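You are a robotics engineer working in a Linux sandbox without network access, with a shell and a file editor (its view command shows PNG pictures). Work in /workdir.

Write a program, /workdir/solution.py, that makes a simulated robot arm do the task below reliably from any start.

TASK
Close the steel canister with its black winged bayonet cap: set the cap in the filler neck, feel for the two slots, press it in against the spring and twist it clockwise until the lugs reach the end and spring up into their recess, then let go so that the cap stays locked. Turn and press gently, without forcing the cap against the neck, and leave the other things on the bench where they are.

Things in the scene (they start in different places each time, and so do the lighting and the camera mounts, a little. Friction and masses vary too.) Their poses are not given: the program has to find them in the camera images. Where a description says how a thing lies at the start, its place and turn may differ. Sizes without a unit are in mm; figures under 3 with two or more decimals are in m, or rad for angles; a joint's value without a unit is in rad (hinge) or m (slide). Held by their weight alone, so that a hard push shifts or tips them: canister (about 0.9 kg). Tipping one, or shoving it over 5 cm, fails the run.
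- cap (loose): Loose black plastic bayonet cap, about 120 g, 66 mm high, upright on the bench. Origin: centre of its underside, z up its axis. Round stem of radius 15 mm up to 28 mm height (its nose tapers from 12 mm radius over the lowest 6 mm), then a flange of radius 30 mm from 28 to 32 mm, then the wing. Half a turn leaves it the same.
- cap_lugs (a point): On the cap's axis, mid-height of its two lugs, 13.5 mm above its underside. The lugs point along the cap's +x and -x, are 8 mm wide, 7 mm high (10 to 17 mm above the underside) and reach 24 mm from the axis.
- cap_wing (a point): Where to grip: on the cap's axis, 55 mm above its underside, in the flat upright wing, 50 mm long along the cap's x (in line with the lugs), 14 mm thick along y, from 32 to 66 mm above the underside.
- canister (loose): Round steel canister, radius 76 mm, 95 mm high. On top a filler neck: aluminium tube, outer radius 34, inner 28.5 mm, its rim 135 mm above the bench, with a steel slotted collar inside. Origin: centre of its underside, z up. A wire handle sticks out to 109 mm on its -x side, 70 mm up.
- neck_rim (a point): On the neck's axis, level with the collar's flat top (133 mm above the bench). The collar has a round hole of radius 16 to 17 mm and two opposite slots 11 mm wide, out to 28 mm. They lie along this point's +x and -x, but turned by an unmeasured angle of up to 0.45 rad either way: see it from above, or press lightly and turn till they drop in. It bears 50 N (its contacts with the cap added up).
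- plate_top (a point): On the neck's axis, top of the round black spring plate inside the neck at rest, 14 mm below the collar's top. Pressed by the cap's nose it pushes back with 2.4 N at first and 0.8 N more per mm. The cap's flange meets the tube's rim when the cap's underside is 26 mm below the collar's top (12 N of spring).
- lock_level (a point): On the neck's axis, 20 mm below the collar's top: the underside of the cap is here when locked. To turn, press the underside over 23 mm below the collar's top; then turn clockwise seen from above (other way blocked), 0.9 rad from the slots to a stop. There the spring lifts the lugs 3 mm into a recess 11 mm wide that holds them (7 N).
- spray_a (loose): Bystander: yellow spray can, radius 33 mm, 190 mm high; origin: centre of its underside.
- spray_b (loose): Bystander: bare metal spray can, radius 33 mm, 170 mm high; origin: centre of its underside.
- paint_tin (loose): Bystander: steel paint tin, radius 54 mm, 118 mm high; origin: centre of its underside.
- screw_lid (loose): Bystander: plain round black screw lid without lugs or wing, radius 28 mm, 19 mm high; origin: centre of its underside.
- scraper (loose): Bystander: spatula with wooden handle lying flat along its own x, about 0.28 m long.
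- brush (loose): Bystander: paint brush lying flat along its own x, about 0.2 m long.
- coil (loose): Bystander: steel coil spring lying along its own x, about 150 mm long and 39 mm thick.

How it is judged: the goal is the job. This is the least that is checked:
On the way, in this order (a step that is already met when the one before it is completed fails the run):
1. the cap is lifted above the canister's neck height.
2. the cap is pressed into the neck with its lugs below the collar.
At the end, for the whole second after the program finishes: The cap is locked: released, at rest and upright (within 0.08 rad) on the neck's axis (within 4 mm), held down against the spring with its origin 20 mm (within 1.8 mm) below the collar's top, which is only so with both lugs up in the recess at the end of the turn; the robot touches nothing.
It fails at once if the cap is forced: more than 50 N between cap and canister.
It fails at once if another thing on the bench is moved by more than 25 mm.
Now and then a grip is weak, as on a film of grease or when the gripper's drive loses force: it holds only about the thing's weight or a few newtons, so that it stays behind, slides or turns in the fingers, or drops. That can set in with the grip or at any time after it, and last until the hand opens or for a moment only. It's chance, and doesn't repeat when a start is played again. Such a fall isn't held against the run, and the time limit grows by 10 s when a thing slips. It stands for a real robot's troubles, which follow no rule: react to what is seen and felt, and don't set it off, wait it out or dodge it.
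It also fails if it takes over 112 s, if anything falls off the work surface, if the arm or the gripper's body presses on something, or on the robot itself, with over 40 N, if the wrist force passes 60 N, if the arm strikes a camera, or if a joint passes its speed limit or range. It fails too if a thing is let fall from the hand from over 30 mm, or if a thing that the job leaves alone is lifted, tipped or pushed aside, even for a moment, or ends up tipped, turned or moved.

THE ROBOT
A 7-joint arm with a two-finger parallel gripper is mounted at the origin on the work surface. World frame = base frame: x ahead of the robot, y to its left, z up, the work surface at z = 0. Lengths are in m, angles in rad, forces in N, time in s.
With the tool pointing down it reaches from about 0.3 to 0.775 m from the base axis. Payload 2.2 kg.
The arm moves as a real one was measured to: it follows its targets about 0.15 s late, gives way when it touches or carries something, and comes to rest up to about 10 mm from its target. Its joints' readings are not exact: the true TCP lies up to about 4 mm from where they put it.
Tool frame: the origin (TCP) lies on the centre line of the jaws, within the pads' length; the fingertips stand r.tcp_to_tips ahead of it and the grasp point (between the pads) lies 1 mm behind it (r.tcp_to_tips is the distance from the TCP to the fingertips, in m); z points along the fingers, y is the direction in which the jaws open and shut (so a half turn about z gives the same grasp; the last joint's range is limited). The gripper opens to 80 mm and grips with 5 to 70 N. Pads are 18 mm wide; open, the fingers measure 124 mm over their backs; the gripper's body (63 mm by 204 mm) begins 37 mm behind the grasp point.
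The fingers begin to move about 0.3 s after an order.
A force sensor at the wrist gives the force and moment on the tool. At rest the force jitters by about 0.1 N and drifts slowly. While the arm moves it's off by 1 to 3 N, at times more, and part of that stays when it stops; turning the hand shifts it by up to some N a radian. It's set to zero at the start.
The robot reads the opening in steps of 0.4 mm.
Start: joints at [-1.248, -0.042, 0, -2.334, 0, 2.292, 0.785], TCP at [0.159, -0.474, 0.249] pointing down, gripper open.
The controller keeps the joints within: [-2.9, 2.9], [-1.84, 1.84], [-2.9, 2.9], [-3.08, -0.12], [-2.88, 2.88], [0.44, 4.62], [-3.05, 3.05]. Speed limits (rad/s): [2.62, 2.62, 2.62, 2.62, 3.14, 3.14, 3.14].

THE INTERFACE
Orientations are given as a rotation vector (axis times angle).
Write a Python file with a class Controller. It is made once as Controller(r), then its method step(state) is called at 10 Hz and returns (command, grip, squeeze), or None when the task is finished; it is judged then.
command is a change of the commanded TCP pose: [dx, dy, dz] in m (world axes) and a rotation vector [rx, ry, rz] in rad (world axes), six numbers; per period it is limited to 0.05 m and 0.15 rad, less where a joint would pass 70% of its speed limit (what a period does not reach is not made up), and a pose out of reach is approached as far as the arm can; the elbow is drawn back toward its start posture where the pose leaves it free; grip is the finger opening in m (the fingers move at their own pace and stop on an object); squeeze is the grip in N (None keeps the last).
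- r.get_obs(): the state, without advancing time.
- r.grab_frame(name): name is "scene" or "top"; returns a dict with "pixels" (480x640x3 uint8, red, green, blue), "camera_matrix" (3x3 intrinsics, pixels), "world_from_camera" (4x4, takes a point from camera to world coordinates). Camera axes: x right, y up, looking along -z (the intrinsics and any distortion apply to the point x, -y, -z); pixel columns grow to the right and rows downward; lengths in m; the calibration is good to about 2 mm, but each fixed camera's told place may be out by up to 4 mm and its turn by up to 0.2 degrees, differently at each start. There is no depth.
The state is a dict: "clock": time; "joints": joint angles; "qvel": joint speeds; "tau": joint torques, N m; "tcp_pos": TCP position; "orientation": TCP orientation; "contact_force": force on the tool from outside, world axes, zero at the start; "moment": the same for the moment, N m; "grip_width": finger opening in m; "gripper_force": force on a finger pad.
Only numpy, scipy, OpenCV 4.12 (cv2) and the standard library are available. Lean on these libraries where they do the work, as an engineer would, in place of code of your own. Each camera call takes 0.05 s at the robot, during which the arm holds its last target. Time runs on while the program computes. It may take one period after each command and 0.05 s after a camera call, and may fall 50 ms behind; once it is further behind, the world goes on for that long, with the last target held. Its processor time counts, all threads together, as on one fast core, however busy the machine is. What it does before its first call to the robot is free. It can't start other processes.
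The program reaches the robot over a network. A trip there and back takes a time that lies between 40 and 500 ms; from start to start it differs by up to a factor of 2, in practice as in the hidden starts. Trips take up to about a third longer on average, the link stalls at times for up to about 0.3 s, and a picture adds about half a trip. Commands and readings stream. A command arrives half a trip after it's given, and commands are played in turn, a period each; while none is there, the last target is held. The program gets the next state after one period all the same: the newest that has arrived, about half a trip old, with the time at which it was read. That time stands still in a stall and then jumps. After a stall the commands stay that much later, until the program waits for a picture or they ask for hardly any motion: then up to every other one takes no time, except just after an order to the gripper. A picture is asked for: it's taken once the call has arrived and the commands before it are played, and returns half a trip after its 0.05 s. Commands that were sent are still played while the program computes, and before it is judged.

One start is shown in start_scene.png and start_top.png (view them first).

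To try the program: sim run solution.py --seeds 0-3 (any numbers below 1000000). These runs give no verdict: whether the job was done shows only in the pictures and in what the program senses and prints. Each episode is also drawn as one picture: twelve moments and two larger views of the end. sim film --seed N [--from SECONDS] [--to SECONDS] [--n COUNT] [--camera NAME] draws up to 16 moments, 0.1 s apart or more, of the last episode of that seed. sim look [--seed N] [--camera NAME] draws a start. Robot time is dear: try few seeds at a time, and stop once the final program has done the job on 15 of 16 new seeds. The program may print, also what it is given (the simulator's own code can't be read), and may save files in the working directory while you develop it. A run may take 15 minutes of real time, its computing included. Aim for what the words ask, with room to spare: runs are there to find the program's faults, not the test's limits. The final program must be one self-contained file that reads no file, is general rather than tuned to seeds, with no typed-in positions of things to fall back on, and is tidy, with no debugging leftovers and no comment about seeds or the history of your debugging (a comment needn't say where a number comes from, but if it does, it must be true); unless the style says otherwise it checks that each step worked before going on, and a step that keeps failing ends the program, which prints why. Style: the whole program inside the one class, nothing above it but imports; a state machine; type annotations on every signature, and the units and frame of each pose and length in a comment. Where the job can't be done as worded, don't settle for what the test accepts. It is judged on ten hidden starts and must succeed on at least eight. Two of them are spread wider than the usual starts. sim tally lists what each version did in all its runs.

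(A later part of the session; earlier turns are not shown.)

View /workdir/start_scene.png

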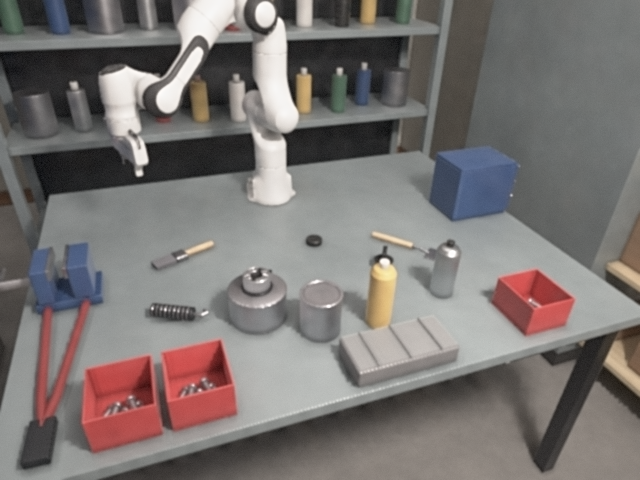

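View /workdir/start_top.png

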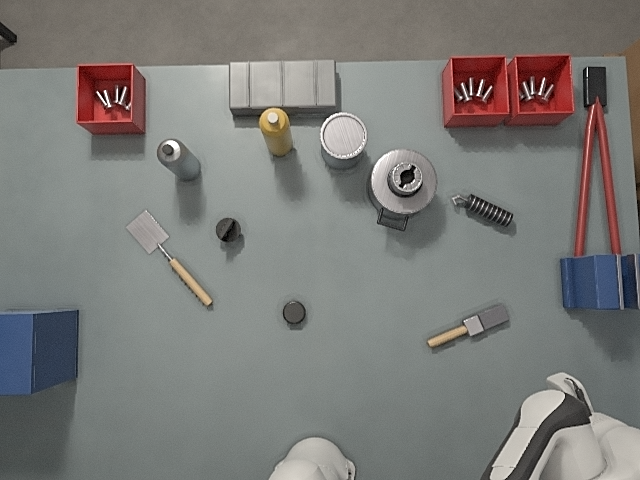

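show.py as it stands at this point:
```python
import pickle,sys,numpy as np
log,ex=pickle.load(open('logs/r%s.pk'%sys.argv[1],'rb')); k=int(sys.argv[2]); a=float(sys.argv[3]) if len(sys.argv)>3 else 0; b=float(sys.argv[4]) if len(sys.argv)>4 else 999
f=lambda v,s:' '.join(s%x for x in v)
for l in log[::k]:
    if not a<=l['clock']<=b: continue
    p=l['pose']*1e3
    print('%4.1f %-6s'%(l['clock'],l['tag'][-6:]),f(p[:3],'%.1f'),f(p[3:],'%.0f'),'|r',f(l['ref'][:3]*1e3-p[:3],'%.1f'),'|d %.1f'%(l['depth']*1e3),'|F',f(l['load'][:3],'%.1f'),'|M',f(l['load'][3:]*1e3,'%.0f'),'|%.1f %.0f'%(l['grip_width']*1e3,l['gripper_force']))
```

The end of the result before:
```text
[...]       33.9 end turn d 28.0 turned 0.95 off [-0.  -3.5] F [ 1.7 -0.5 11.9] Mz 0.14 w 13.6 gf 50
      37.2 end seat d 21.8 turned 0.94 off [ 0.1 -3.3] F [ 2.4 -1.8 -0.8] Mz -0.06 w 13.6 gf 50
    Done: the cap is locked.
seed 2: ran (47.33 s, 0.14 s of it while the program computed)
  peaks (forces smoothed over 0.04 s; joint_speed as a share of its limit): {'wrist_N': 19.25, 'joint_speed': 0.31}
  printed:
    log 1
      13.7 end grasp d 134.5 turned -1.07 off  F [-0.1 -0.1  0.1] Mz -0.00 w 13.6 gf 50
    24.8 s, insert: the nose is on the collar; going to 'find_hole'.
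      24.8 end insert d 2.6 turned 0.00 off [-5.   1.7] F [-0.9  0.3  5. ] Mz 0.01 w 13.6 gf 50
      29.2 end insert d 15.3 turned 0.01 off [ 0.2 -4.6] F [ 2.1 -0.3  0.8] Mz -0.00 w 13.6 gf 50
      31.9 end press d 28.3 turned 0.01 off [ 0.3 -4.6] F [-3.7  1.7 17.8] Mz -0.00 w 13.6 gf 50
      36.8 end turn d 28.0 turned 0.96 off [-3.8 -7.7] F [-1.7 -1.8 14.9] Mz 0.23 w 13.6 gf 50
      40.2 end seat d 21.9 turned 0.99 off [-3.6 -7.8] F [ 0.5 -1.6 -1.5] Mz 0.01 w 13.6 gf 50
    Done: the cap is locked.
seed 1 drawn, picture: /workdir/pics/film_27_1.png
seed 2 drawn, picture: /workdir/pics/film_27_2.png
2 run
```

```bash
cd /workdir; python3 show.py 2 2 3 38
```

View /workdir/pics/film_27_2.png

```text
 3.2 proach 348.0 -151.3 246.5 -5 9 -880 |r 98.3 180.0 2.9 |d -68.5 |F -0.1 -0.3 -1.2 |M -36 14 2 |55.9 0
 3.4 proach 382.7 -75.8 250.7 -20 -1 -800 |r 103.3 173.5 -1.1 |d -72.7 |F 0.7 0.5 -1.4 |M 45 2 16 |55.9 0
 3.6 proach 420.5 5.1 256.5 -18 -13 -721 |r 100.6 153.7 -6.7 |d -78.5 |F -0.3 0.1 -1.7 |M 92 43 15 |55.9 0
 3.8 proach 456.4 71.5 258.0 -10 -15 -650 |r 93.5 137.4 -8.1 |d -80.0 |F 0.3 1.4 -1.0 |M 66 51 16 |55.9 0
 4.0 proach 496.0 137.1 257.7 -1 -25 -577 |r 74.7 108.2 -7.8 |d -79.7 |F -0.2 1.5 -0.8 |M 58 55 24 |55.9 0
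 4.2 proach 530.8 194.4 255.8 18 -36 -515 |r 51.1 70.4 -5.8 |d -77.8 |F 0.5 1.0 -0.2 |M 48 34 26 |55.9 0
 4.4 proach 555.8 234.2 254.0 27 -27 -472 |r 27.6 33.2 -4.0 |d -76.0 |F 1.1 1.6 0.9 |M 36 35 22 |55.9 0
 4.6 proach 571.8 257.9 251.2 28 -16 -445 |r 11.7 9.5 -1.2 |d -73.2 |F 1.4 1.4 0.4 |M 30 21 23 |55.9 0
 4.8 proach 579.6 266.0 248.9 21 -10 -440 |r 3.9 1.4 1.1 |d -70.9 |F 0.9 1.0 -0.2 |M 43 13 19 |55.9 0
 5.0 proach 582.1 264.6 248.3 9 -13 -442 |r 1.3 2.8 1.7 |d -70.3 |F 0.5 0.8 0.2 |M -2 36 22 |55.9 0
 5.2 proach 583.6 264.1 247.0 -2 -17 -442 |r -0.1 3.3 3.0 |d -69.0 |F 0.3 1.3 0.2 |M 24 45 17 |55.9 0
 5.4 proach 585.1 264.7 246.3 -9 -20 -446 |r -1.7 2.7 2.6 |d -68.3 |F 0.1 0.2 -0.4 |M 8 2 5 |55.9 0
 5.5 proach 586.0 265.8 246.4 -9 -21 -451 |r -2.6 1.6 -5.3 |d -68.4 |F 0.6 0.1 0.2 |M 17 6 -3 |55.9 0
 5.8 proach 587.0 267.1 246.4 -6 -20 -452 |r -3.5 0.3 -19.4 |d -68.4 |F 0.2 0.3 0.1 |M 10 5 -2 |55.9 0
 6.0 proach 586.4 267.3 244.2 -6 -14 -451 |r -3.0 0.1 -36.1 |d -66.2 |F -0.2 0.1 0.0 |M 12 -4 -5 |55.9 0
 6.2 proach 584.2 266.9 233.5 -10 3 -449 |r -0.8 0.5 -47.4 |d -55.5 |F 0.3 -0.3 0.9 |M 18 -27 -2 |55.9 0
 6.4 proach 582.0 266.4 214.0 -14 22 -446 |r 1.5 1.0 -51.5 |d -36.0 |F 0.3 0.3 0.0 |M 25 -41 -4 |55.9 0
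 6.6 proach 581.3 266.5 192.4 -12 26 -443 |r 2.1 0.9 -53.5 |d -14.4 |F 0.1 -0.1 -0.5 |M 28 -57 -1 |55.9 0
 6.8 proach 581.2 266.7 171.1 -9 24 -441 |r 2.3 0.7 -54.3 |d 6.9 |F -0.4 -0.2 -0.3 |M 19 -60 -6 |55.9 0
 7.0 proach 581.3 267.0 145.5 -5 20 -440 |r 2.1 0.4 -47.4 |d 32.5 |F 0.3 -0.4 -0.5 |M 11 -57 -0 |55.9 0
 7.2 proach 581.7 267.2 124.8 -1 14 -440 |r 1.8 0.2 -40.9 |d 53.2 |F -0.2 0.6 -0.4 |M 9 -45 -6 |55.9 0
 7.4 proach 582.2 267.5 103.2 2 9 -440 |r 1.2 -0.1 -27.1 |d 74.8 |F 0.2 -1.1 -0.5 |M 4 -38 -2 |55.9 0
 7.5 proach 582.5 267.5 91.0 3 5 -440 |r 1.0 -0.1 -16.0 |d 87.0 |F 0.0 -0.3 0.3 |M -6 -34 -1 |55.9 0
 7.8 proach 582.7 267.5 77.9 4 0 -441 |r 0.7 -0.1 -2.9 |d 100.1 |F -0.1 -0.7 0.1 |M -7 -28 3 |55.9 0
 8.0 proach 583.1 267.6 75.4 4 -3 -441 |r 0.4 -0.2 -0.4 |d 102.6 |F 0.2 -0.1 -0.1 |M -8 -16 -5 |55.9 0
 8.2 proach 583.3 267.7 75.2 4 -4 -441 |r 0.1 -0.3 -0.2 |d 102.8 |F 0.3 0.2 0.1 |M -4 -24 0 |55.9 0
 8.4 proach 583.3 267.6 75.0 4 -4 -442 |r 0.1 -0.2 -1.9 |d 103.0 |F 0.1 -0.2 0.0 |M -1 3 -1 |55.9 0
 8.6 proach 583.2 267.4 74.7 3 -4 -442 |r 0.2 -0.0 -6.4 |d 103.3 |F 0.2 0.1 -0.0 |M 1 -2 5 |55.9 0
 8.8 proach 583.2 267.3 74.4 2 -3 -442 |r 0.3 0.1 -12.7 |d 103.6 |F -0.1 0.0 -0.0 |M -1 1 3 |55.9 0
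 9.0 proach 582.5 267.0 72.0 0 -1 -442 |r 1.0 0.4 -17.1 |d 106.0 |F -0.1 -0.1 0.1 |M 3 -4 -2 |55.9 0
 9.2 proach 581.6 266.6 66.0 -0 1 -442 |r 1.8 0.8 -16.9 |d 112.0 |F 0.0 -0.0 0.1 |M 2 3 -2 |55.9 0
 9.4 proach 581.4 266.5 58.7 -0 2 -442 |r 2.0 0.9 -13.2 |d 119.3 |F -0.4 0.3 -0.0 |M 11 1 -1 |55.9 0
 9.6 proach 581.9 266.7 52.3 0 2 -442 |r 1.6 0.7 -7.3 |d 125.7 |F -0.1 0.4 0.1 |M 6 -4 4 |55.9 0
 9.8 proach 582.5 267.0 48.1 1 1 -442 |r 0.9 0.4 -3.1 |d 129.9 |F 0.2 0.1 0.3 |M 6 -15 -1 |55.9 0
 9.9 proach 583.2 267.4 46.5 1 1 -442 |r 0.3 0.0 -1.5 |d 131.5 |F -0.1 0.0 0.0 |M 10 -2 -3 |55.9 0
10.2 proach 583.9 267.7 46.8 1 -0 -442 |r -0.5 -0.3 -1.8 |d 131.2 |F 0.2 0.1 0.1 |M 5 -3 -2 |55.9 0
10.4 grasp  583.9 267.7 46.6 1 -0 -442 |r -0.5 -0.3 -1.6 |d 133.2 |F 0.2 -0.1 -0.0 |M 5 -2 -2 |55.9 0
10.6 grasp  583.9 267.7 46.2 1 0 -442 |r -0.4 -0.3 -1.2 |d 133.6 |F 0.1 -0.0 -0.0 |M 6 -4 1 |55.9 0
10.8 grasp  583.9 267.6 46.0 0 0 -442 |r -0.4 -0.2 -1.0 |d 133.8 |F -0.0 0.1 -0.1 |M 8 -1 0 |55.9 0
11.0 grasp  583.9 267.7 46.0 0 0 -442 |r -0.5 -0.3 -1.0 |d 133.8 |F 0.3 -0.1 0.3 |M 9 -8 2 |43.5 0
11.2 grasp  583.9 267.7 46.0 0 0 -442 |r -0.5 -0.3 -1.0 |d 133.8 |F 0.2 -0.0 0.2 |M 11 -8 3 |24.6 0
11.4 grasp  584.0 267.5 45.9 0 0 -442 |r -0.5 -0.1 -0.9 |d 133.9 |F 0.0 -0.3 0.1 |M -50 41 4 |13.6 50
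11.6 grasp  584.0 267.5 45.9 0 0 -442 |r -0.6 -0.1 -0.9 |d 133.9 |F -0.2 -0.4 0.7 |M -74 97 1 |13.6 50
11.7 lift   584.0 267.5 45.9 0 0 -442 |r -0.6 -0.1 0.7 |d 133.9 |F -0.1 0.0 0.1 |M -1 8 -1 |13.6 50
12.0 lift   584.0 267.5 45.9 0 0 -442 |r -0.6 -0.1 8.8 |d 133.9 |F -0.2 -0.0 0.0 |M -6 14 -1 |13.6 50
12.2 lift   584.0 267.6 45.9 0 0 -442 |r -0.6 -0.2 14.1 |d 133.9 |F -0.2 -0.2 0.1 |M -14 14 -2 |13.6 50
12.4 lift   583.9 267.6 47.1 0 2 -442 |r -0.5 -0.2 12.9 |d 132.7 |F 0.4 0.4 -2.5 |M 73 -78 -2 |13.6 50
12.6 lift   585.0 268.2 56.7 -0 2 -441 |r -1.6 -0.8 3.3 |d 123.1 |F 0.2 0.9 -1.5 |M 80 -90 0 |13.6 50
12.7 lift   584.9 268.3 59.0 -1 3 -441 |r -1.5 -0.9 1.0 |d 120.8 |F 0.1 0.3 -1.4 |M 83 -101 0 |13.6 50
13.0 lift   584.7 268.1 58.9 -2 4 -441 |r -1.3 -0.7 4.0 |d 120.9 |F 0.3 0.5 -2.1 |M 85 -90 -3 |13.6 50
13.2 lift   584.7 268.1 58.9 -2 4 -441 |r -1.3 -0.7 24.1 |d 120.9 |F 0.2 0.7 -2.0 |M 80 -92 -3 |13.6 50
13.4 lift   584.7 268.1 58.9 -2 4 -441 |r -1.3 -0.7 56.3 |d 120.9 |F 0.2 0.5 -1.9 |M 83 -84 -1 |13.6 50
13.6 lift   586.6 268.7 69.5 -1 -0 -441 |r -3.2 -1.3 82.1 |d 110.3 |F -0.5 -0.2 -3.2 |M 81 -78 1 |13.6 50
13.8 lift   589.3 269.7 101.6 -1 -4 -442 |r -5.9 -2.3 82.3 |d 78.2 |F 1.1 -0.1 -2.4 |M 87 -87 1 |13.6 50
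13.9 lift   589.6 269.8 130.8 -2 -5 -442 |r -6.2 -2.4 73.2 |d 49.0 |F 0.5 -0.0 -2.2 |M 86 -88 -0 |13.6 50
14.2 lift   587.3 268.6 172.4 -4 -4 -442 |r -3.8 -1.2 34.4 |d 7.4 |F 1.1 0.6 -0.4 |M 92 -80 -4 |13.6 50
14.4 lift   583.9 267.1 199.1 -5 -2 -443 |r -0.5 0.3 7.6 |d -19.4 |F 0.0 0.6 -0.5 |M 82 -72 -1 |13.6 50
14.6 lift   581.8 266.4 207.3 -6 2 -443 |r 1.6 1.0 -0.5 |d -27.5 |F 0.0 0.9 -1.8 |M 93 -85 -1 |13.6 50
14.8 carry  580.3 265.7 205.4 -7 7 -442 |r 0.9 -3.5 1.4 |d -25.6 |F 0.3 0.2 -2.1 |M 84 -78 -2 |13.6 50
15.0 carry  580.2 265.7 205.4 -7 7 -442 |r -15.1 -40.8 1.4 |d -25.6 |F 0.2 0.6 -2.1 |M 95 -91 -2 |13.6 50
15.2 carry  580.3 264.8 205.0 -8 8 -439 |r -42.1 -102.4 1.8 |d -25.2 |F 0.2 0.6 -1.9 |M 134 -102 -4 |13.6 50
15.4 carry  574.3 242.6 200.3 -24 24 -395 |r -68.5 -155.3 6.5 |d -20.5 |F 0.8 1.5 -2.2 |M 288 -157 -6 |13.6 50
15.5 carry  563.1 201.6 199.3 -32 37 -324 |r -89.7 -189.4 7.5 |d -19.5 |F 0.3 2.1 -1.9 |M 275 -204 -7 |13.6 50
15.8 carry  526.2 104.1 200.3 -30 48 -143 |r -79.7 -154.3 6.5 |d -20.5 |F 0.4 2.0 -4.0 |M 156 -195 1 |13.6 50
16.0 carry  492.6 32.2 200.8 -20 50 4 |r -62.2 -119.7 6.0 |d -21.0 |F 0.0 -0.5 -1.8 |M 87 -169 13 |13.6 50
16.2 carry  457.6 -37.8 201.7 0 44 158 |r -29.5 -55.0 5.1 |d -21.9 |F -2.2 0.5 -2.7 |M -13 -104 21 |13.6 50
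16.4 carry  435.4 -80.4 202.5 15 35 268 |r -7.2 -12.4 4.3 |d -22.7 |F -0.2 0.9 -1.4 |M -77 -65 23 |13.6 50
16.6 carry  427.2 -94.0 203.2 18 28 328 |r 0.9 1.2 2.6 |d -23.4 |F -0.8 0.7 -2.5 |M -75 -47 26 |13.6 50
16.8 carry  427.7 -91.5 203.1 17 26 344 |r 0.5 -1.2 -3.8 |d -23.3 |F 0.2 1.4 -1.8 |M 50 -100 12 |13.6 50
17.0 carry  428.7 -91.3 203.2 14 19 348 |r -0.6 -1.5 -11.6 |d -23.4 |F -0.2 1.3 -1.5 |M 48 -87 13 |13.6 50
17.2 carry  429.0 -91.6 199.2 8 -4 355 |r -0.8 -1.2 -11.4 |d -19.4 |F -0.1 1.9 -2.4 |M 51 -62 14 |13.6 50
17.4 carry  427.9 -91.6 193.1 4 -12 360 |r 0.3 -1.2 -5.3 |d -13.3 |F -0.1 1.1 -2.4 |M 63 -34 16 |13.6 50
17.6 carry  427.8 -92.0 186.8 1 -14 363 |r 0.4 -0.8 1.0 |d -7.0 |F 0.1 1.6 -2.4 |M 62 -22 17 |13.6 50
17.8 carry  428.1 -92.3 184.9 -1 -14 365 |r 0.0 -0.4 2.9 |d -5.1 |F -0.1 1.7 -2.2 |M 71 -30 21 |13.6 50
18.0 carry  428.1 -92.6 185.0 -2 -14 366 |r 0.1 -0.2 2.8 |d -5.2 |F -0.0 1.7 -1.9 |M 75 -28 19 |13.6 50
18.2 carry  428.1 -92.7 185.1 -3 -14 367 |r 0.1 -0.1 2.7 |d -5.3 |F -0.1 1.8 -1.8 |M 73 -28 11 |13.6 50
18.4 carry  428.1 -92.9 185.1 -4 -14 367 |r 0.1 0.1 2.7 |d -5.3 |F -0.2 1.8 -1.9 |M 71 -27 15 |13.6 50
18.6 carry  428.1 -93.0 185.2 -5 -14 367 |r 0.0 0.2 2.6 |d -5.4 |F -0.4 1.7 -1.7 |M 74 -25 19 |13.6 50
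18.8 carry  428.8 -93.2 185.8 -6 -15 367 |r -0.6 0.4 2.0 |d -6.0 |F -0.1 1.6 -1.9 |M 81 -29 11 |13.6 50
19.0 carry  429.3 -93.5 186.3 -7 -16 367 |r -1.1 0.7 1.5 |d -6.5 |F -0.2 1.6 -2.0 |M 79 -30 18 |13.6 50
19.2 carry  429.7 -93.6 186.7 -8 -17 367 |r -1.6 0.8 1.1 |d -6.9 |F -0.1 1.4 -2.0 |M 81 -25 14 |13.6 50
19.4 carry  430.0 -93.8 187.0 -8 -18 367 |r -1.9 1.0 0.8 |d -7.2 |F -0.1 1.5 -2.2 |M 83 -24 15 |13.6 50
19.6 carry  430.2 -93.9 187.1 -9 -18 367 |r -2.0 1.1 0.7 |d -7.3 |F 0.0 1.5 -1.9 |M 83 -21 13 |13.6 50
19.8 carry  429.8 -93.9 187.3 -9 -14 367 |r -1.7 1.1 0.5 |d -7.5 |F -0.3 1.2 -2.0 |M 84 -24 15 |13.6 50
19.9 carry  429.4 -93.9 187.4 -8 -11 367 |r -1.3 1.1 0.4 |d -7.6 |F -0.1 1.6 -2.0 |M 84 -27 13 |13.6 50
20.2 insert 428.9 -93.8 187.6 -8 -6 367 |r -0.8 1.0 -1.9 |d -7.8 |F 0.1 0.1 -0.1 |M -1 -14 -3 |13.6 50
20.4 insert 428.5 -93.8 187.7 -8 -2 367 |r -0.4 1.0 -4.0 |d -7.9 |F 0.1 0.1 0.1 |M 2 -23 -1 |13.6 50
20.6 insert 428.1 -93.7 187.5 -7 0 367 |r 0.0 1.0 -6.0 |d -7.7 |F 0.0 0.0 -0.2 |M 4 -19 1 |13.6 50
20.8 insert 427.7 -93.7 186.5 -7 3 368 |r 0.4 1.0 -7.0 |d -6.7 |F 0.1 0.2 0.4 |M -1 -35 -3 |13.6 50
21.0 insert 427.0 -93.6 184.5 -7 7 368 |r 1.1 0.8 -7.0 |d -4.7 |F -0.1 -0.2 -0.1 |M -5 -35 -4 |13.6 50
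21.2 insert 426.3 -93.5 182.4 -6 12 368 |r 1.8 0.7 -7.1 |d -2.6 |F -0.2 -0.0 -0.1 |M -5 -48 -4 |13.6 50
21.4 insert 425.8 -93.1 180.8 -4 15 368 |r 2.3 0.3 -7.6 |d -1.0 |F 0.1 0.1 -0.0 |M -6 -53 2 |13.6 50
21.6 insert 425.2 -92.6 178.8 -0 19 367 |r 2.9 -0.1 -7.7 |d 0.9 |F 0.1 0.2 -0.0 |M -13 -57 2 |13.6 50
21.8 insert 425.1 -92.6 178.1 2 20 366 |r 3.0 -0.3 -8.4 |d 1.6 |F -0.5 0.1 2.7 |M -46 46 5 |13.6 50
22.0 insert 425.1 -92.6 178.0 3 20 365 |r 3.0 -0.3 -9.4 |d 1.8 |F -0.6 -0.1 3.2 |M -57 61 6 |13.6 50
22.2 insert 425.4 -92.6 178.0 4 19 365 |r 2.6 -0.3 -10.0 |d 1.8 |F -0.9 0.1 5.0 |M -25 180 8 |13.6 50
22.4 d_hole 425.6 -92.6 177.9 4 18 365 |r 3.2 2.7 -9.8 |d 1.9 |F -1.2 0.0 6.2 |M 11 247 10 |13.6 50
22.6 d_hole 425.6 -92.6 177.9 4 18 365 |r 1.3 5.7 -9.4 |d 1.9 |F -1.5 0.2 7.0 |M 37 315 18 |13.6 50
22.8 d_hole 426.3 -91.9 177.9 3 15 367 |r -2.0 4.2 -8.9 |d 1.9 |F -1.1 -0.9 6.8 |M -201 188 3 |13.6 50
23.0 d_hole 427.2 -89.6 177.9 3 14 372 |r -4.8 0.2 -8.6 |d 1.9 |F -0.1 -1.0 6.3 |M -301 -14 -9 |13.6 50
23.2 d_hole 427.3 -88.9 177.9 3 14 373 |r -6.0 -2.8 -8.4 |d 1.9 |F -0.1 -0.5 6.2 |M -200 -102 -4 |13.6 50
23.4 d_hole 427.2 -89.0 177.8 4 14 371 |r -6.2 -5.2 -7.9 |d 2.0 |F 0.5 0.5 7.0 |M 136 -258 6 |13.6 50
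23.6 d_hole 427.0 -89.6 177.8 5 14 369 |r -5.4 -7.0 -7.2 |d 2.0 |F 0.7 1.7 8.0 |M 418 -296 11 |13.6 50
23.8 d_hole 426.5 -92.0 177.8 5 14 366 |r -3.4 -6.5 -6.4 |d 2.0 |F 0.5 1.6 7.7 |M 424 -250 11 |13.6 50
24.0 d_hole 425.9 -94.5 177.8 5 14 365 |r -0.9 -5.5 -6.0 |d 2.0 |F 0.6 1.9 6.3 |M 365 -209 12 |13.6 50
24.2 d_hole 425.5 -96.5 177.8 5 14 365 |r 1.9 -4.2 -6.1 |d 2.0 |F 0.3 1.1 4.7 |M 251 -158 6 |13.6 50
24.4 d_hole 425.0 -98.2 177.7 5 14 364 |r 4.7 -2.5 -6.8 |d 2.1 |F 0.4 0.4 2.8 |M 116 -102 11 |13.6 50
24.6 d_hole 424.9 -98.8 177.6 5 14 364 |r 7.1 -1.2 -7.6 |d 2.2 |F 0.3 0.7 2.6 |M 151 -69 1 |13.6 50
24.8 d_hole 425.6 -99.1 177.5 5 14 364 |r 8.4 0.4 -8.3 |d 2.3 |F -0.3 0.5 3.1 |M 64 117 13 |13.6 50
25.0 d_hole 427.0 -100.0 176.5 5 16 363 |r 8.5 3.1 -8.3 |d 3.3 |F -0.6 -1.2 2.0 |M -293 155 2 |13.6 50
25.2 insert 428.4 -101.2 174.3 6 19 361 |r -1.0 -0.2 -7.5 |d 5.5 |F -1.3 -2.8 2.6 |M -655 412 13 |13.6 50
25.4 insert 429.8 -100.1 173.9 6 20 365 |r -2.8 -2.0 -8.3 |d 5.9 |F -1.7 -2.3 2.7 |M -638 389 13 |13.6 50
25.5 insert 428.4 -100.6 172.4 7 23 364 |r -1.4 -1.8 -8.6 |d 7.4 |F 0.2 -0.6 0.1 |M -106 -77 -5 |13.6 50
25.8 insert 426.9 -101.3 170.0 7 25 364 |r 0.2 -1.1 -8.3 |d 9.8 |F 0.6 -0.2 0.0 |M -72 -169 -2 |13.6 50
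26.0 insert 426.7 -101.7 168.7 7 25 364 |r 0.6 -0.8 -9.0 |d 11.1 |F 0.4 0.1 0.3 |M -72 -157 0 |13.6 50
26.2 insert 426.6 -101.8 166.6 7 25 364 |r 0.8 -0.7 -8.9 |d 13.1 |F 0.8 -0.0 0.2 |M -68 -149 2 |13.6 50
26.4 press  426.6 -101.9 164.7 7 26 364 |r 0.9 -0.7 -9.4 |d 15.1 |F 0.5 -0.2 -0.0 |M -48 -115 1 |13.6 50
26.6 press  426.6 -101.9 163.9 7 26 364 |r 0.9 -0.7 -11.0 |d 15.8 |F -0.7 0.4 2.5 |M 40 104 5 |13.6 50
26.8 press  426.5 -101.9 162.8 6 25 365 |r 0.9 -0.6 -12.3 |d 17.0 |F -0.8 0.4 3.2 |M 63 107 1 |13.6 50
27.0 press  426.5 -101.9 161.1 6 25 365 |r 0.7 -0.5 -13.0 |d 18.6 |F -1.1 0.6 4.3 |M 87 190 5 |13.6 50
27.2 press  426.5 -101.9 160.0 6 24 365 |r 0.5 -0.4 -14.3 |d 19.8 |F -1.5 0.4 5.3 |M 111 266 7 |13.6 50
27.4 press  426.4 -101.9 158.7 6 23 365 |r 0.3 -0.3 -15.4 |d 21.1 |F -1.5 0.8 6.4 |M 119 310 5 |13.6 50
27.6 press  426.3 -101.9 157.4 5 22 365 |r 0.0 -0.2 -16.5 |d 22.4 |F -1.6 0.6 7.3 |M 124 356 5 |13.6 50
27.8 press  426.3 -101.8 155.9 5 21 365 |r -0.3 -0.1 -17.1 |d 23.9 |F -1.9 0.6 8.6 |M 128 394 6 |13.6 50
28.0 press  426.2 -101.8 154.5 4 19 365 |r -0.6 -0.0 -17.7 |d 25.3 |F -2.3 0.7 9.3 |M 131 418 4 |13.6 50
28.2 press  426.1 -101.8 153.2 4 18 365 |r -0.9 0.1 -17.8 |d 26.6 |F -2.0 0.6 10.6 |M 133 449 2 |13.6 50
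28.4 press  426.0 -101.8 152.2 4 17 365 |r -1.3 0.2 -18.0 |d 27.6 |F -2.1 0.5 11.7 |M 134 479 3 |13.6 50
28.6 press  426.0 -101.8 152.0 4 16 366 |r -1.8 0.3 -18.1 |d 27.8 |F -3.4 0.7 14.7 |M 170 730 3 |13.6 50
28.8 press  425.9 -101.8 151.8 3 15 366 |r -2.6 0.5 -17.5 |d 28.0 |F -4.3 1.2 17.2 |M 194 897 8 |13.6 50
29.0 turn   425.9 -101.7 151.7 3 15 366 |r -3.5 0.7 -16.1 |d 28.0 |F -4.8 1.1 19.0 |M 205 1007 7 |13.6 50
29.2 turn   425.9 -101.7 151.7 3 15 366 |r -4.5 0.8 -14.3 |d 28.1 |F -4.8 1.2 19.7 |M 198 1018 8 |13.6 50
29.3 turn   425.8 -101.7 151.7 3 15 366 |r -5.4 1.0 -12.4 |d 28.1 |F -4.9 1.1 19.6 |M 206 989 16 |13.6 50
29.6 turn   425.9 -101.7 151.8 7 13 342 |r -6.4 1.3 -11.0 |d 28.0 |F -3.8 1.8 18.7 |M 299 801 94 |13.6 50
29.8 turn   426.3 -101.5 151.9 7 11 284 |r -7.1 1.4 -10.8 |d 27.9 |F -1.4 1.7 14.6 |M 287 209 72 |13.6 50
30.0 turn   426.5 -101.3 151.9 7 11 228 |r -7.2 1.4 -11.1 |d 27.9 |F 0.2 1.5 13.2 |M 305 -38 65 |13.6 50
30.2 turn   426.5 -101.1 151.9 7 11 165 |r -7.2 1.5 -11.7 |d 27.9 |F -0.1 1.5 12.8 |M 309 -127 61 |13.6 50
30.4 turn   426.6 -100.9 151.9 7 11 110 |r -7.1 1.6 -12.3 |d 27.9 |F 0.6 1.3 13.1 |M 308 -146 58 |13.6 50
30.6 turn   426.7 -100.5 151.8 6 10 45 |r -7.0 1.5 -12.6 |d 27.9 |F 0.6 1.1 13.5 |M 308 -124 62 |13.6 50
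30.8 turn   426.8 -100.1 151.8 6 10 -14 |r -7.1 1.4 -12.5 |d 28.0 |F -0.2 1.3 14.7 |M 337 -93 72 |13.6 50
31.0 turn   426.9 -99.7 151.8 6 9 -72 |r -7.1 1.3 -12.3 |d 28.0 |F 0.0 1.2 14.8 |M 369 -96 71 |13.6 50
31.1 turn   427.0 -99.3 151.8 6 9 -119 |r -7.1 1.4 -12.3 |d 28.0 |F 0.2 1.3 14.1 |M 387 -117 76 |13.6 50
31.4 turn   427.2 -98.9 151.8 6 9 -194 |r -7.1 1.4 -12.3 |d 28.0 |F 0.2 1.7 14.5 |M 397 -168 68 |13.6 50
31.6 turn   427.2 -98.6 151.8 6 9 -254 |r -7.0 1.4 -12.4 |d 28.0 |F 0.8 1.6 13.6 |M 402 -205 72 |13.6 50
31.8 turn   427.4 -98.2 151.8 6 9 -309 |r -6.9 1.4 -12.7 |d 28.0 |F 0.7 1.0 13.5 |M 428 -233 70 |13.6 50
32.0 turn   427.5 -97.7 151.8 6 9 -374 |r -6.8 1.3 -12.9 |d 28.0 |F 0.5 1.1 13.7 |M 438 -250 68 |13.6 50
32.2 turn   427.5 -97.4 151.8 6 8 -417 |r -6.6 1.4 -13.1 |d 28.0 |F 0.6 1.1 13.5 |M 416 -249 54 |13.6 50
32.4 turn   427.6 -97.3 151.8 6 8 -439 |r -6.4 1.7 -13.3 |d 28.0 |F 0.6 1.0 13.6 |M 371 -239 65 |13.6 50
32.6 turn   427.6 -97.2 151.8 6 8 -461 |r -6.2 1.8 -13.5 |d 28.0 |F 0.3 0.7 13.7 |M 309 -222 63 |13.6 50
32.8 turn   427.7 -97.0 151.8 6 8 -481 |r -6.1 2.0 -13.7 |d 28.0 |F 0.2 0.3 13.6 |M 254 -216 56 |13.6 50
33.0 turn   427.7 -96.9 151.8 6 8 -503 |r -5.9 2.1 -13.8 |d 28.0 |F 0.3 0.4 14.0 |M 209 -214 54 |13.6 50
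33.2 turn   427.8 -96.8 151.8 6 7 -522 |r -5.8 2.1 -14.0 |d 28.0 |F 0.5 -0.5 13.6 |M 175 -227 52 |13.6 50
33.4 turn   427.8 -96.7 151.8 6 7 -543 |r -5.6 2.2 -14.2 |d 28.0 |F 0.6 -0.4 13.3 |M 143 -240 51 |13.6 50
33.6 turn   427.9 -96.6 151.8 6 7 -562 |r -5.4 2.2 -14.5 |d 28.0 |F 0.4 -0.4 13.2 |M 121 -255 50 |13.6 50
33.8 turn   428.0 -96.4 151.8 5 6 -582 |r -5.3 2.1 -15.0 |d 28.0 |F 1.4 -0.3 12.5 |M 98 -339 109 |13.6 50
34.0 seat   428.2 -96.1 151.8 5 5 -597 |r -5.5 1.8 -15.0 |d 28.0 |F 1.9 -0.6 11.5 |M 109 -454 156 |13.6 50
34.2 seat   428.3 -95.9 151.7 5 5 -617 |r -5.5 1.6 -14.9 |d 28.1 |F 0.8 -1.2 12.5 |M -5 -264 240 |13.6 50
34.4 seat   428.2 -95.9 151.7 5 5 -603 |r -5.4 1.6 -14.9 |d 28.1 |F -0.3 -2.5 13.6 |M -322 -50 40 |13.6 50
34.6 seat   428.2 -95.9 151.7 5 5 -597 |r -5.5 1.1 -12.5 |d 28.1 |F -0.6 -3.2 14.2 |M -476 51 -108 |13.6 50
34.8 seat   428.2 -95.9 151.7 5 5 -596 |r -5.6 0.6 -10.1 |d 28.1 |F -0.7 -3.2 14.2 |M -487 60 -107 |13.6 50
35.0 seat   428.2 -95.9 151.7 5 5 -582 |r -5.6 0.3 -7.7 |d 28.1 |F -0.8 -3.4 14.3 |M -451 59 -106 |13.6 50
35.2 seat   428.2 -95.9 151.7 5 5 -577 |r -5.6 -0.1 -5.3 |d 28.1 |F -0.5 -2.7 13.8 |M -354 13 -98 |13.6 50
35.4 seat   428.3 -96.0 151.9 5 5 -575 |r -5.6 -0.3 -3.1 |d 27.9 |F 0.1 -2.1 12.1 |M -290 -83 -92 |13.6 50
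35.6 seat   428.5 -96.1 152.5 5 3 -574 |r -6.2 -0.4 -1.3 |d 27.3 |F -2.3 -1.6 11.6 |M -82 498 -87 |13.6 50
35.8 seat   428.5 -96.1 153.3 4 2 -574 |r -6.8 -0.3 0.3 |d 26.5 |F -3.1 -1.0 11.1 |M 40 717 -74 |13.6 50
36.0 seat   428.4 -96.1 154.6 4 -1 -574 |r -7.5 -0.2 1.4 |d 25.2 |F -3.4 -0.8 10.3 |M 84 748 -76 |13.6 50
36.2 seat   428.4 -96.1 156.0 4 -2 -573 |r -8.0 -0.2 2.4 |d 23.8 |F -2.8 -0.8 8.7 |M 93 633 -71 |13.6 50
36.4 seat   428.3 -96.1 157.4 4 -3 -573 |r -8.4 -0.1 3.4 |d 22.4 |F -1.9 -0.9 7.9 |M 74 469 -60 |13.6 50
36.6 seat   428.2 -96.1 157.9 4 -3 -573 |r -8.3 -0.1 4.3 |d 21.9 |F 1.2 -1.5 3.3 |M -20 -190 -57 |13.6 50
36.8 seat   428.2 -96.1 157.9 4 -3 -573 |r -8.2 -0.1 4.8 |d 21.9 |F 1.4 -1.6 1.9 |M -46 -293 -55 |13.6 50
37.0 seat   428.3 -96.1 158.0 3 -3 -573 |r -8.3 -0.1 4.7 |d 21.8 |F 2.1 -1.7 -0.0 |M -63 -394 -55 |13.6 50
37.2 elease 428.3 -96.1 158.0 3 -3 -573 |r -8.3 -0.1 4.7 |d 21.8 |F 2.4 -1.8 -0.8 |M -68 -440 -57 |13.6 50
37.4 elease 428.3 -96.1 158.0 3 -3 -573 |r -8.3 -0.1 4.7 |d 21.8 |F 2.3 -1.6 -0.8 |M -73 -446 -56 |13.6 50
37.5 elease 428.3 -96.1 158.0 3 -3 -573 |r -8.3 -0.1 4.7 |d 21.8 |F 2.4 -1.8 -1.0 |M -73 -439 -56 |13.6 50
37.8 elease 428.1 -96.1 158.1 4 -3 -573 |r -8.1 -0.1 4.6 |d 21.7 |F 1.5 -1.6 0.1 |M -46 -245 -35 |16.6 0
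38.0 elease 427.7 -96.0 160.0 4 -2 -572 |r -7.7 -0.2 2.7 |d 19.8 |F 0.3 -1.2 1.6 |M -19 -67 -22 |34.4 0
```

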